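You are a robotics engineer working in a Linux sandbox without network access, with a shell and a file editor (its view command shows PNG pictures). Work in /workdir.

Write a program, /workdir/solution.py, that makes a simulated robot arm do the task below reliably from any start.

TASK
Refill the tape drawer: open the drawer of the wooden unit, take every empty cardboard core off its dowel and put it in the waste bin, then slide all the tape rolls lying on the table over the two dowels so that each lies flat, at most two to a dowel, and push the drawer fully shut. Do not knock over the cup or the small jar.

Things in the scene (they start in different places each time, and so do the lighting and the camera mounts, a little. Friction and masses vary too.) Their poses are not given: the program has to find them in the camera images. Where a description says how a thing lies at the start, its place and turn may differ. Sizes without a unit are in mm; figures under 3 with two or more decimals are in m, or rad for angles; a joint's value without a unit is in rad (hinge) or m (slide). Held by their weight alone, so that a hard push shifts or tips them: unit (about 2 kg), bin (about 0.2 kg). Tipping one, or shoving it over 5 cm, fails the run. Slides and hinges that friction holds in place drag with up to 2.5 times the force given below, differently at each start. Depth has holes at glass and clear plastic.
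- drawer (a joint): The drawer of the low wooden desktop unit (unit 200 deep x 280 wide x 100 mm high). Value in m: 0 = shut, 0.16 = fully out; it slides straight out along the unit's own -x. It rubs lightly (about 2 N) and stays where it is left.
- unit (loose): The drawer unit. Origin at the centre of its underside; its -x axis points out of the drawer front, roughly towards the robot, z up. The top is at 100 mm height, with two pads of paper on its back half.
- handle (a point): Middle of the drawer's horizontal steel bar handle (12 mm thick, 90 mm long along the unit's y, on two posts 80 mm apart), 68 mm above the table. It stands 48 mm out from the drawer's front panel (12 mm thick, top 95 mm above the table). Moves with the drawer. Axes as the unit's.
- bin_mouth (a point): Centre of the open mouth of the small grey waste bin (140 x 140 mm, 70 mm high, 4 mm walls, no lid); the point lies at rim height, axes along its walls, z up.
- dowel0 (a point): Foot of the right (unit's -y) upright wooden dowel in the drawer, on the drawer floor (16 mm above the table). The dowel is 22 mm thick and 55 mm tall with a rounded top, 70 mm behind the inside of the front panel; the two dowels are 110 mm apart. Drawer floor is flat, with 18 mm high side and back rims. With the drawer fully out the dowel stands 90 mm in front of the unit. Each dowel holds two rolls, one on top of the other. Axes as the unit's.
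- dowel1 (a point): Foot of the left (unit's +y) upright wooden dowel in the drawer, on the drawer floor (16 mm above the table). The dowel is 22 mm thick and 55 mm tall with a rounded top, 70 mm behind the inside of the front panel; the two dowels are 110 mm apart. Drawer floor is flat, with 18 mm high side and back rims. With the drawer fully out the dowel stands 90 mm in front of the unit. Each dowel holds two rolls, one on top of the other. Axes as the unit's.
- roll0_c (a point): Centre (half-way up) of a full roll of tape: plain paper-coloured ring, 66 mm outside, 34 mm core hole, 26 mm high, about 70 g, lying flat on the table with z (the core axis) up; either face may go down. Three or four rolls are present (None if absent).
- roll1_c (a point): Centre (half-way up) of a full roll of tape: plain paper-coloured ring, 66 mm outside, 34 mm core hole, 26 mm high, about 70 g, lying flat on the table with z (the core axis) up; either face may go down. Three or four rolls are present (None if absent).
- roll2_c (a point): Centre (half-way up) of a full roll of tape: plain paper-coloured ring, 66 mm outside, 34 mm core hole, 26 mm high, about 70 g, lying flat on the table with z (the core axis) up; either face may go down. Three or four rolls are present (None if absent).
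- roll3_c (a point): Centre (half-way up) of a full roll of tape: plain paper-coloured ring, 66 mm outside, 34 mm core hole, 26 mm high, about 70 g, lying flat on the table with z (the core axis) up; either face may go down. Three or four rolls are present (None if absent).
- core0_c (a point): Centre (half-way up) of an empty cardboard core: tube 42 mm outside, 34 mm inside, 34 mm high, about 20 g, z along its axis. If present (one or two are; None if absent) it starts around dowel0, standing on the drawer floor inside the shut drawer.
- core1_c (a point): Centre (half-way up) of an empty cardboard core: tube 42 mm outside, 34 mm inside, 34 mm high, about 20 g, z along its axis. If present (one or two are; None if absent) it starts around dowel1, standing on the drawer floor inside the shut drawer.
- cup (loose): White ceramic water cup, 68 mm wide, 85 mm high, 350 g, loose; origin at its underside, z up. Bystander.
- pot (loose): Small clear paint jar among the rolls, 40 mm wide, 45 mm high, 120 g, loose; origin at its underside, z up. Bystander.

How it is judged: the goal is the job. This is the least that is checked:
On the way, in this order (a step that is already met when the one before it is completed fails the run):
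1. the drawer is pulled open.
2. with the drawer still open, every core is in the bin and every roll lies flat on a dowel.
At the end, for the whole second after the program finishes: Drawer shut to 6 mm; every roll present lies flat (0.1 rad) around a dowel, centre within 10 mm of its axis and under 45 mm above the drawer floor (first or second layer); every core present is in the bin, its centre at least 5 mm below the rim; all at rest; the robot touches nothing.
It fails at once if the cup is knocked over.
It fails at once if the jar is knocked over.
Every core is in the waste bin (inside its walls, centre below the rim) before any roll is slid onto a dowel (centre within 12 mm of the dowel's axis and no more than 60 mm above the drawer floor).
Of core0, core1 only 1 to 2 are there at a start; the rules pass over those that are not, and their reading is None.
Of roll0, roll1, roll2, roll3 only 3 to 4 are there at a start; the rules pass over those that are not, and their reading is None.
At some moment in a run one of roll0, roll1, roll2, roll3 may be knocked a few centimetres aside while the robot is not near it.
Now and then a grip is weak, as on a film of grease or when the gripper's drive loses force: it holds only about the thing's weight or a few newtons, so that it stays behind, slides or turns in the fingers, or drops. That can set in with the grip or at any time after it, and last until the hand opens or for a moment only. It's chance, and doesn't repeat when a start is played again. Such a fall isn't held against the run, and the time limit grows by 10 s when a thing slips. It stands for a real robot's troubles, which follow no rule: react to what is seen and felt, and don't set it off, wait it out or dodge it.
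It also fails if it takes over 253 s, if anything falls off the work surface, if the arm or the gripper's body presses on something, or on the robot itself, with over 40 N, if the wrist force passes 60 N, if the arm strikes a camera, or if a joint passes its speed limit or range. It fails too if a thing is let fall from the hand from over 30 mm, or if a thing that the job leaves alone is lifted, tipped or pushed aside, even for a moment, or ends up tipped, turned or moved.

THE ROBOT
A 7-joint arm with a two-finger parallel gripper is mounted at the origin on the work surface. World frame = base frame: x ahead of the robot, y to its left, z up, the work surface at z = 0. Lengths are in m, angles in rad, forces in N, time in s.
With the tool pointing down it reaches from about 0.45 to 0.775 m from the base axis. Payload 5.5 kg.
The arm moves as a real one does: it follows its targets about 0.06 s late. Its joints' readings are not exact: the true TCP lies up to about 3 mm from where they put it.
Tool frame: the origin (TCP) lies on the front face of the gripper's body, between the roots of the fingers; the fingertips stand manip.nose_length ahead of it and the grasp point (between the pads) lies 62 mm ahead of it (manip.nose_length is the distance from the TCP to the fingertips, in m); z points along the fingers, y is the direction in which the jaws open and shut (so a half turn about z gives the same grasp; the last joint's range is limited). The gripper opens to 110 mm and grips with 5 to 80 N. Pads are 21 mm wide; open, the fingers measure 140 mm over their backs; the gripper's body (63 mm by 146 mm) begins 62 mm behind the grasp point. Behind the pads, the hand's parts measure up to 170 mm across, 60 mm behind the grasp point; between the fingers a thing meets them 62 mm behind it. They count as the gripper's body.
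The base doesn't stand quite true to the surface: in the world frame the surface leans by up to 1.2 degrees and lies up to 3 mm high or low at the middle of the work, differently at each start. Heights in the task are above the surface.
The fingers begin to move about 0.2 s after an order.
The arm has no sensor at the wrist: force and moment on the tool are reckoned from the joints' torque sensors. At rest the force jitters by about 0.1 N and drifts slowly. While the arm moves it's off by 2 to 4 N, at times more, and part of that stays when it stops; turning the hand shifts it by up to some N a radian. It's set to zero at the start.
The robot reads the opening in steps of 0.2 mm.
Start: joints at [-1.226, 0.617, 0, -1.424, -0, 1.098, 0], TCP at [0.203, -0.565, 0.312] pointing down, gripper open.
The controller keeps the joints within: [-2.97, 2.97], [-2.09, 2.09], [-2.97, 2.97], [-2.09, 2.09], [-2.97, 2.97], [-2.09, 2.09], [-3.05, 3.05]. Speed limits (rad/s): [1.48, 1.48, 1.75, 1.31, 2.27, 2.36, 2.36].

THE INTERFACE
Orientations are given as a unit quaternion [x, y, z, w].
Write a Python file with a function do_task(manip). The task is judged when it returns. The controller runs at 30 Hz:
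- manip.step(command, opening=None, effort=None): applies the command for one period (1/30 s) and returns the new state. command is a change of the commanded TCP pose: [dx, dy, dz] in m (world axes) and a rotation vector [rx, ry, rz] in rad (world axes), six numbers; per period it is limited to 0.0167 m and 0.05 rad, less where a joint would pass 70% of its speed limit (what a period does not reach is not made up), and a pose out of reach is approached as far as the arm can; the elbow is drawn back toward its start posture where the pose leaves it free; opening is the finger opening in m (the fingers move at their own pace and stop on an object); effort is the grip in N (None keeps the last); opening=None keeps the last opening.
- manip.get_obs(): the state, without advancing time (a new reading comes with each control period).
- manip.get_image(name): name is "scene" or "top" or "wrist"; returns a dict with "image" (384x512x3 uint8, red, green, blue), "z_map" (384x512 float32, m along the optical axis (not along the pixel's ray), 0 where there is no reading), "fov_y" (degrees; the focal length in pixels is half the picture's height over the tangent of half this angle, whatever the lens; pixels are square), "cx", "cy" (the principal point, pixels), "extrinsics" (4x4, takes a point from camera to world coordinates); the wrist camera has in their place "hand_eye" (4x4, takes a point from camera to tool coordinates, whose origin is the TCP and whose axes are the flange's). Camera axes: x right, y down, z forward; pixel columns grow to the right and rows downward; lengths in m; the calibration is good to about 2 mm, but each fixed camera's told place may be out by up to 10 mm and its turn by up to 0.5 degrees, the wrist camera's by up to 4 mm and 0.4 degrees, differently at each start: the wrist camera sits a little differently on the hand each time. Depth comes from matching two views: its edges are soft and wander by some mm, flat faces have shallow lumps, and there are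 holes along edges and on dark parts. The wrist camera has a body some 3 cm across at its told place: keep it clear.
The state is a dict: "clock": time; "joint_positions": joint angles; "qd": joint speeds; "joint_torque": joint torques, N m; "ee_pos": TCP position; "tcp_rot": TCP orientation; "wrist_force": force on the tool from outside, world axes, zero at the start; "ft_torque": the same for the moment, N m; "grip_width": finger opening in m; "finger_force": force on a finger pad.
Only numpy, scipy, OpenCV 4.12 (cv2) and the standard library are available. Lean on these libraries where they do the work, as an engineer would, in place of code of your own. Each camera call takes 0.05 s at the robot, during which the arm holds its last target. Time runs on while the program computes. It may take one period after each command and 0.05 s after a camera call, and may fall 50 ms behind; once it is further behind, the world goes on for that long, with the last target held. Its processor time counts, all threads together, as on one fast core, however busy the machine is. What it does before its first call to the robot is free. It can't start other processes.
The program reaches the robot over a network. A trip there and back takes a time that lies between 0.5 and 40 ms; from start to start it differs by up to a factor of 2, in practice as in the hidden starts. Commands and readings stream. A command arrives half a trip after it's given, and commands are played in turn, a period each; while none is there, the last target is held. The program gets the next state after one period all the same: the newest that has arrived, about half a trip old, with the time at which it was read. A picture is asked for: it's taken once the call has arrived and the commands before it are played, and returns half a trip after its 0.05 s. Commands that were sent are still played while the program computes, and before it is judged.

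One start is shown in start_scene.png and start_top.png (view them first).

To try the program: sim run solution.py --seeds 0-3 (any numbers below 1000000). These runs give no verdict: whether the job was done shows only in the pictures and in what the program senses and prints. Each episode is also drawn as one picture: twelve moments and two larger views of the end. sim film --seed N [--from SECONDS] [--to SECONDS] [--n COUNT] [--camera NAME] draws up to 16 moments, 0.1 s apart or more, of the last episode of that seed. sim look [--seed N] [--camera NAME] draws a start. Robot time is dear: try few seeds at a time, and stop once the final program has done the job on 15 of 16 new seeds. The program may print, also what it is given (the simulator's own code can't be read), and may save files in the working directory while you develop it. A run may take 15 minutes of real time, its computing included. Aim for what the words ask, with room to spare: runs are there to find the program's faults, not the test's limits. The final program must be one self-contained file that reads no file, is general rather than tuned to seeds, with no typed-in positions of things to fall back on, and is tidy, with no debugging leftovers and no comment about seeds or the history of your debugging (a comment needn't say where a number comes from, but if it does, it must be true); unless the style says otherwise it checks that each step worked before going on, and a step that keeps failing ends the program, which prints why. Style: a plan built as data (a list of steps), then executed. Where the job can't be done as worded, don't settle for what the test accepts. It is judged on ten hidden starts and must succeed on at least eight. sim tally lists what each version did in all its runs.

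View /workdir/start_scene.png

View /workdir/start_top.png

```bash
cd /workdir; ls -la; sim --help; nproc; python3 -c "import sys,numpy,scipy,cv2;print(sys.version,numpy.__version__,scipy.__version__)"; python3 -c "import matplotlib"
```

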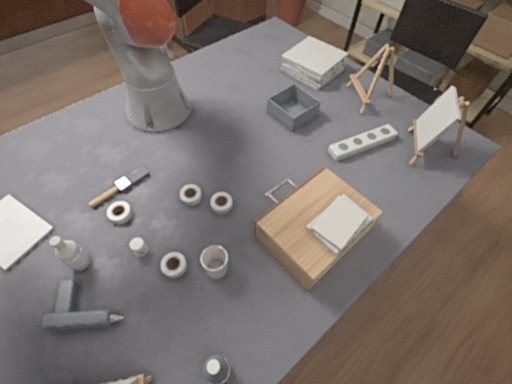

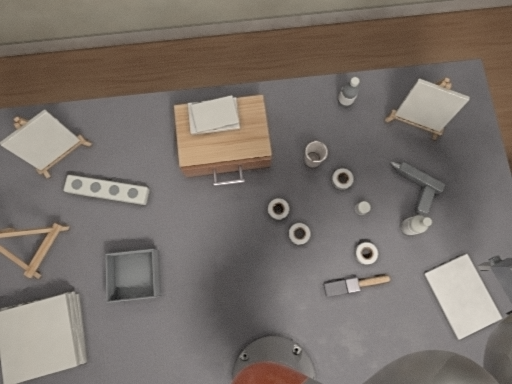

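```text
total 520
drwxr-xr-x  3 agent agent   4096 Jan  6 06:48 .
drwxr-xr-x 23 root  root    4096 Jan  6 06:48 ..
drwxr-xr-x  2 agent agent   4096 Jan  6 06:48 pics
-rw-r--r--  1 agent agent 263211 Jan  1  1970 start_scene.png
-rw-r--r--  1 agent agent 253279 Jan  1  1970 start_top.png
usage: sim [-h] {run,look,film,tally} ...

positional arguments:
  {run,look,film,tally}

options:
  -h, --help            show this help message and exit
4
3.13.15 (main, Aug  5 2026, 12:25:43) [GCC 15.3.0] 2.3.5 1.16.1
Traceback (most recent call last):
  File "<string>", line 1, in <module>
    import matplotlib
ModuleNotFoundError: No module named 'matplotlib'
```

```bash
cd /workdir; sim run --help; sim look --help; sim film --help; sim tally; ls pics
```

```text
usage: sim run [-h] [--seeds SEEDS] [--film] program

positional arguments:
  program

options:
  -h, --help     show this help message and exit
  --seeds SEEDS
  --film
usage: sim look [-h] [--seed SEED] [--camera CAMERA]

options:
  -h, --help       show this help message and exit
  --seed SEED
  --camera CAMERA
usage: sim film [-h] [--seed SEED] [--from START] [--to STOP] [--n N]
                [--camera CAMERA]

options:
  -h, --help       show this help message and exit
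  --seed SEED
  --from START
  --to STOP
  --n N
  --camera CAMERA
no runs yet
```

```bash
cd /workdir; mkdir -p d; cat > cap.py <<'E'
import numpy as np, pickle, time, os
def do_task(manip):
    print(manip.nose_length, [a for a in dir(manip) if not a.startswith('_')])
    o=manip.get_obs(); print(o)
    d={n:manip.get_image(n) for n in ("scene","top","wrist")}
    for n in d: print(n,{k:v for k,v in d[n].items() if k not in("image","z_map")})
    d['obs']=o
    pickle.dump(d,open('d/cap_%d.pkl'%(time.time()*1000%1e9),'wb'))
E
sim run cap.py --seeds 0-1; ls d pics; for s in 2 3 4 5; do sim look --seed $s --camera top; done
```

```text
seed 0: ran (1.48 s)
  peaks (forces smoothed over 0.04 s; joint_speed as a share of its limit): {'wrist_N': 0.03, 'joint_speed': 0.0}
  printed:
    0.074 ['IKError', 'get_image', 'get_obs', 'nose_length', 'step']
    {'clock': 0.0, 'joint_positions': array([-1.22601718e+00,  6.17290584e-01,  3.29133923e-05, -1.42439299e+00,
           -3.88668609e-08,  1.09825302e+00,  3.23637245e-05]), 'qd': array([-0.00331861, -0.001338  , -0.00263967, -0.00034317,  0.0016844 ,
            0.00482782,  0.00073491]), 'joint_torque': array([-2.14951073e-01, -5.99662853e+01, -5.87965725e-01,  2.49084367e+01,
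           -6.46316895e-01, -5.46298109e-02,  3.14646786e-02]), 'ee_pos': array([ 0.20278265, -0.56461007,  0.31151832]), 'tcp_rot': array([ 5.75332909e-01,  8.17918919e-01, -4.68596094e-04,  6.82750247e-04]), 'wrist_force': array([0., 0., 0.]), 'ft_torque': array([-0.00428694, -0.00277295, -0.00644824]), 'finger_force': 0.0, 'grip_width': 0.110556}
    scene {'fov_y': 64.80992879988747, 'cx': 251.74483778349912, 'cy': 188.09852461257697, 'extrinsics': array([[ 0.64566293,  0.64988933, -0.40095292,  0.91752311],
           [ 0.7635496 , -0.54218908,  0.35074636, -0.32239161],
           [ 0.01055401, -0.53261137, -0.84629413,  0.84378585],
           [ 0.        ,  0.        ,  0.        ,  1.        ]])}
    top {'fov_y': 53.37451454854823, 'cx': 258.8025036172875, 'cy': 189.43781831110473, 'extrinsics': array([[-0.02679852, -0.97380643,  0.22579389,  0.30952356],
           [-0.99954742,  0.02919174,  0.00726645, -0.02546653],
           [-0.01366744, -0.22549697, -0.974148  ,  1.18747291],
           [ 0.        ,  0.        ,  0.        ,  1.        ]])}
    wrist {'fov_y': 70.25704975748, 'cx': 250.94482424596697, 'cy': 192.06382446661087, 'hand_eye': array([[-7.06587573e-04,  9.65578706e-01,  2.60110098e-01,
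            -6.50705657e-02],
           [-9.99999729e-01, -7.36575272e-04,  1.78155992e-05,
             3.06586556e-03],
           [ 2.08793030e-04, -2.60110015e-01,  9.65578964e-01,
            -6.24777857e-02],
           [ 0.00000000e+00,  0.00000000e+00,  0.00000000e+00,
             1.00000000e+00]])}
seed 1: ran (1.49 s)
  peaks (forces smoothed over 0.04 s; joint_speed as a share of its limit): {'wrist_N': 0.03, 'joint_speed': 0.0}
  printed:
    0.074 ['IKError', 'get_image', 'get_obs', 'nose_length', 'step']
    {'clock': 0.0, 'joint_positions': array([-1.22599626e+00,  6.17309582e-01,  3.79603324e-06, -1.42441377e+00,
            5.93019368e-06,  1.09830793e+00, -8.77926819e-06]), 'qd': array([-2.91265324e-03, -1.67295632e-05,  3.67467449e-03,  2.82973317e-03,
            1.98640245e-03,  2.58839232e-03,  1.43874703e-03]), 'joint_torque': array([ 9.59562220e-01, -6.01320328e+01, -5.74240103e-03,  2.48508919e+01,
           -5.55862604e-01, -2.06939311e-02,  3.10094900e-02]), 'ee_pos': array([ 0.20277439, -0.5645912 ,  0.31149948]), 'tcp_rot': array([ 5.75318363e-01,  8.17929197e-01, -4.46088330e-04,  6.40693630e-04]), 'wrist_force': array([0., 0., 0.]), 'ft_torque': array([ 0.00636319, -0.01455868,  0.00430733]), 'finger_force': 0.0, 'grip_width': 0.110556}
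    scene {'fov_y': 64.80992879988747, 'cx': 251.74483778349912, 'cy': 188.09852461257697, 'extrinsics': array([[ 0.6731449 ,  0.60695694, -0.42246801,  0.93497864],
           [ 0.73949887, -0.55569663,  0.37992456, -0.33234977],
           [-0.0041662 , -0.5681589 , -0.82290832,  0.79661314],
           [ 0.        ,  0.        ,  0.        ,  1.        ]])}
    top {'fov_y': 53.37451454854823, 'cx': 258.8025036172875, 'cy': 189.43781831110473, 'extrinsics': array([[-3.83768511e-02, -9.75232484e-01,  2.17827501e-01,
             3.06621009e-01],
           [-9.99204903e-01,  3.98091594e-02,  2.18910670e-03,
             1.15603310e-03],
           [-1.08064177e-02, -2.17570296e-01, -9.75984830e-01,
             1.20695919e+00],
           [ 0.00000000e+00,  0.00000000e+00,  0.00000000e+00,
             1.00000000e+00]])}
    wrist {'fov_y': 70.25704975748, 'cx': 250.94482424596697, 'cy': 192.06382446661087, 'hand_eye': array([[-7.06587573e-04,  9.65578706e-01,  2.60110098e-01,
            -6.50709556e-02],
           [-9.99999729e-01, -7.36575272e-04,  1.78155992e-05,
             3.07001711e-03],
           [ 2.08793030e-04, -2.60110015e-01,  9.65578964e-01,
            -6.24748912e-02],
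           [ 0.00000000e+00,  0.00000000e+00,  0.00000000e+00,
             1.00000000e+00]])}
2 run
d:
cap_218158748.pkl
cap_218158797.pkl

pics:
picture: /workdir/pics/look_1.png
picture: /workdir/pics/look_2.png
picture: /workdir/pics/look_3.png
picture: /workdir/pics/look_4.png
```

```bash
cd /workdir; cat > v.py <<'E'
import cv2,numpy as np,pickle,glob
L=[cv2.imread(f'pics/look_{i}.png') for i in (1,2,3,4)]
print(L[0].shape)
cv2.imwrite('pics/m.png',np.vstack([np.hstack(L[:2]),np.hstack(L[2:])]))
rows=[]
for f in sorted(glob.glob('d/cap*')):
    d=pickle.load(open(f,'rb'))
    rows.append(np.hstack([d[n]['image'][...,::-1] for n in('scene','top','wrist')]))
    rows.append(np.hstack([cv2.applyColorMap(((d[n]['z_map']*1000)%256).astype('u1'),cv2.COLORMAP_TURBO) for n in('scene','top','wrist')]))
cv2.imwrite('pics/m2.png',np.vstack(rows))
E
python3 v.py
```

View /workdir/pics/m.png

View /workdir/pics/m2.png

```text
(384, 512, 3)
```

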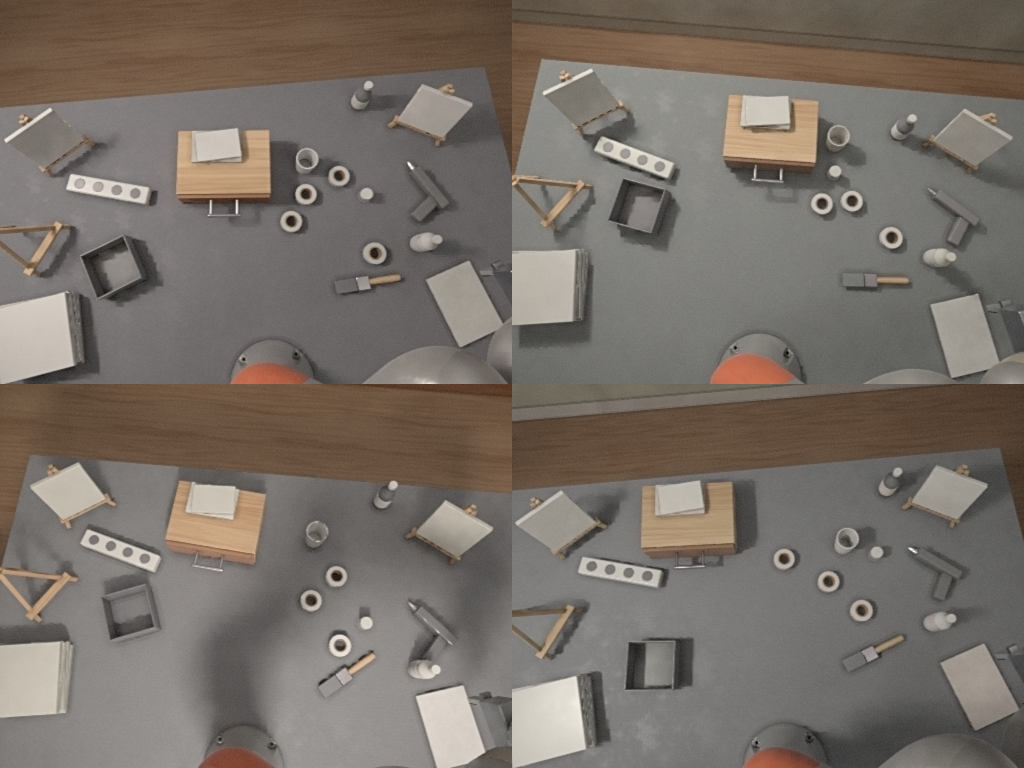

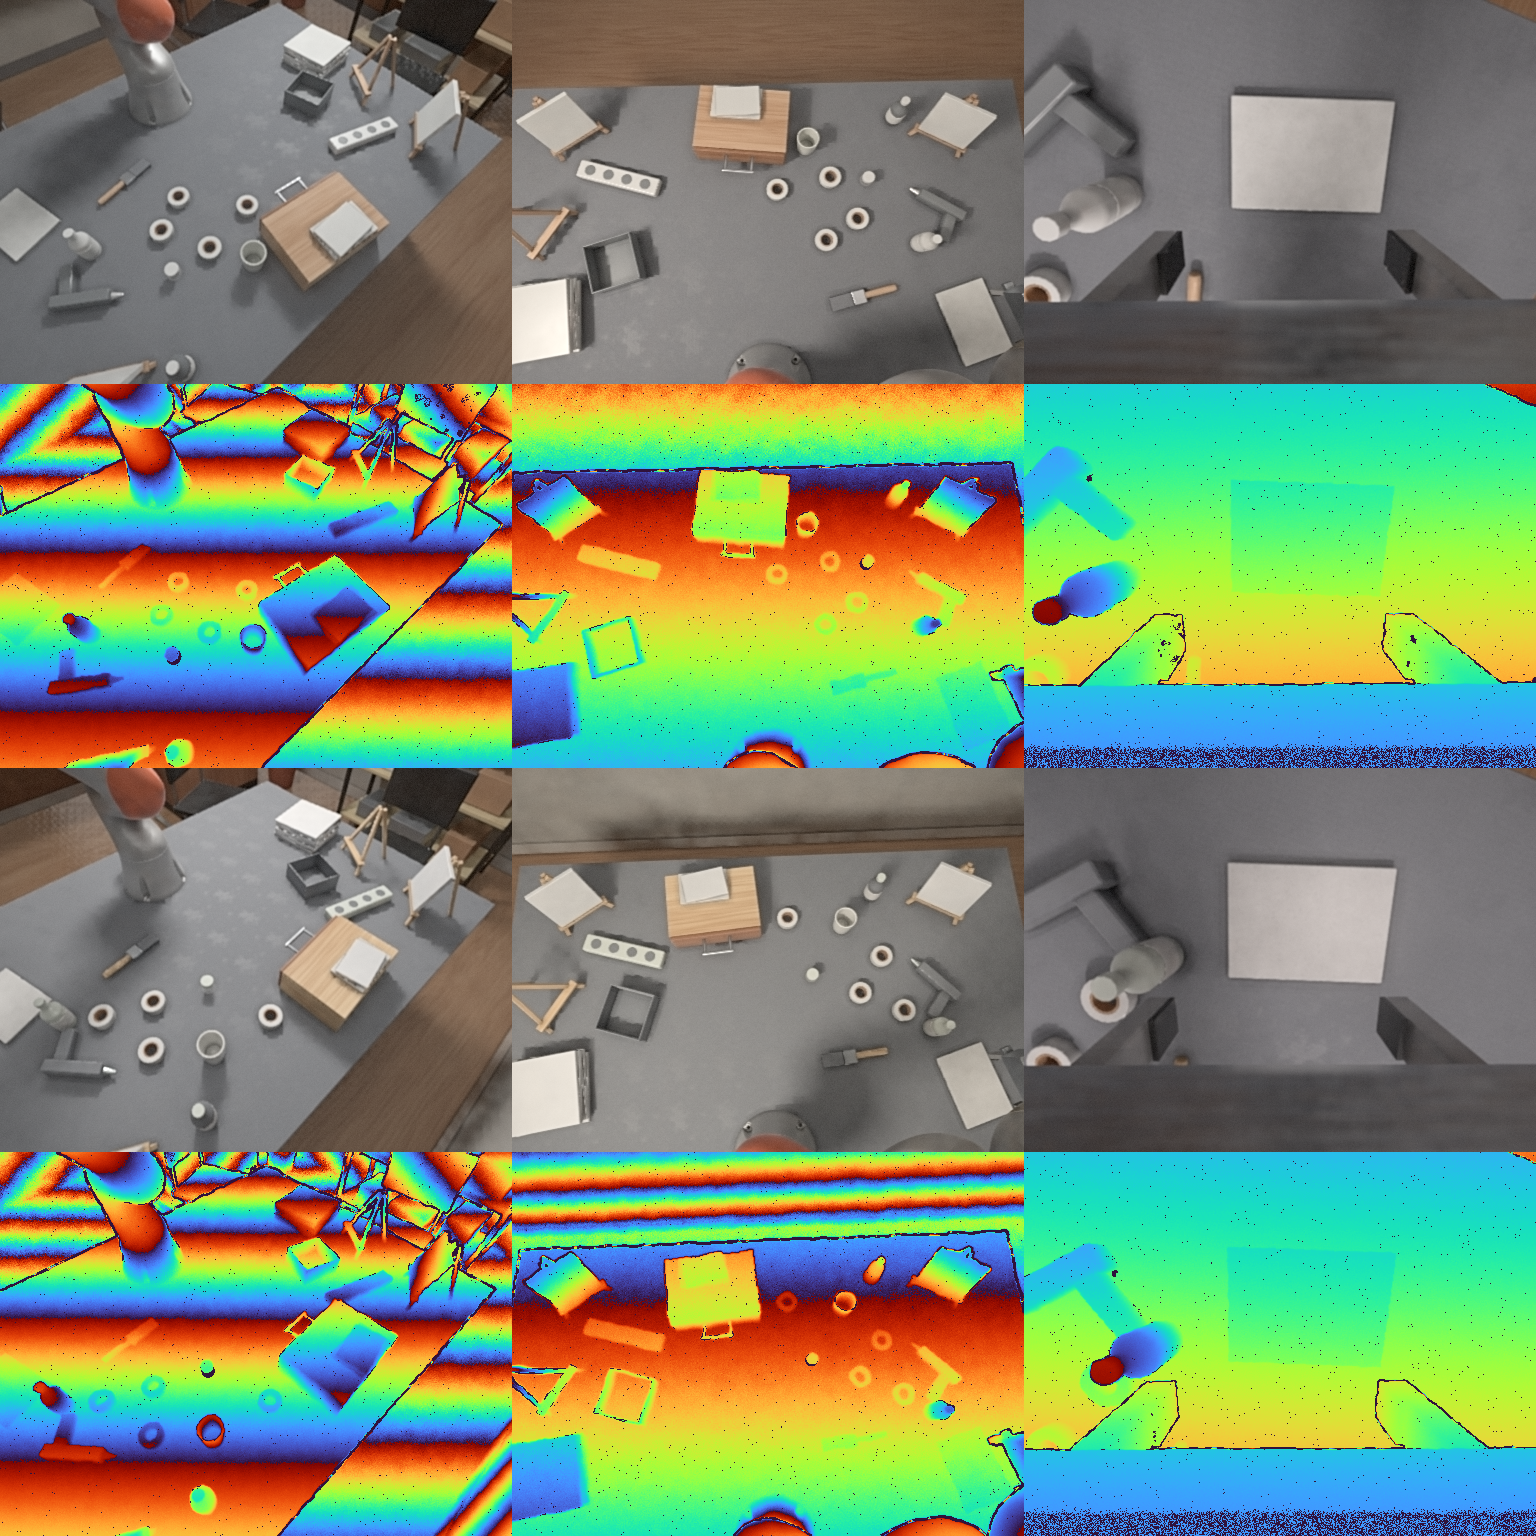

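```bash
cd /workdir; cat > v.py <<'E'
import cv2,numpy as np,pickle,glob
from scipy.spatial.transform import Rotation as R
def cloud(d,T):
    z=d['z_map'];f=192/np.tan(np.radians(d['fov_y'])/2)
    v,u=np.mgrid[:384,:512]
    P=np.stack([(u-d['cx'])/f*z,(v-d['cy'])/f*z,z],-1)
    return P@T[:3,:3].T+T[:3,3],z>0
rows=[];r2=[];r3=[]
for f in sorted(glob.glob('d/cap*')):
    d=pickle.load(open(f,'rb'))
    o=d['obs'];T=np.eye(4);T[:3,:3]=R.from_quat(o['tcp_rot']).as_matrix();T[:3,3]=o['ee_pos']
    row=[]
    for n in('scene','top','wrist'):
        P,ok=cloud(d[n],d[n]['extrinsics'] if n!='wrist' else T@d[n]['hand_eye'])
        c=np.zeros(3)
        for t in(.03,.015,.008,.005):
            h=P[...,2]-(P[...,0]*c[0]+P[...,1]*c[1]+c[2]);m=ok&(abs(h)<t)
            c=np.linalg.lstsq(np.c_[P[m][:,:2],np.ones(m.sum())],P[m][:,2],rcond=None)[0]
        print(n,c,h[m].std())
        row.append(cv2.applyColorMap(np.clip(h*1000*20+128,0,255).astype('u1'),cv2.COLORMAP_TURBO))
        if n=='top':
            H=np.zeros((500,750));i=(500-P[ok][:,0]/.002).astype(int);j=(375-P[ok][:,1]/.002).astype(int);k=(i>=0)&(i<500)&(j>=0)&(j<750)
            np.maximum.at(H,(i[k],j[k]),h[ok][k]);im=cv2.applyColorMap(np.clip(cv2.dilate(H,np.ones((2,2)))*1000,0,255).astype('u1'),cv2.COLORMAP_TURBO)
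            im[::50]=255;im[:,25::50]=255;r2.append(im)
    rows.append(np.hstack(row))
    P,ok=cloud(d['wrist'],d['wrist']['hand_eye']);p=P[ok&(P[...,2]<.1)]*1000
    im=np.zeros((500,1500,3),'u1');im[::50]=60;im[:,::50]=60
    im[np.clip(p[:,2]*5+100,0,499).astype(int),np.clip(p[:,1]*5+500,0,999).astype(int)]=255
    im[np.clip(p[:,2]*5+100,0,499).astype(int),np.clip(p[:,0]*5+1300,1000,1499).astype(int)]=255
    r3.append(im)
cv2.imwrite('pics/m.png',np.vstack(rows));cv2.imwrite('pics/m2.png',np.hstack(r2));cv2.imwrite('pics/m3.png',np.vstack(r3))
E
python3 v.py
```

View /workdir/pics/m.png

View /workdir/pics/m2.png

View /workdir/pics/m3.png

```text
scene [-0.0062647   0.01708191  0.01431541] 0.0017537547037891094
top [-0.00280656  0.01282515  0.00598695] 0.0022288913514151
wrist [0.00073459 0.01851918 0.0083635 ] 0.0008540657503966065
scene [-0.01514415  0.00325512  0.00130606] 0.0016893101527023983
top [-0.01952528  0.00664905  0.00345174] 0.0022715695358745402
wrist [-0.01935384  0.00526655  0.01407177] 0.0008426709725741103
```

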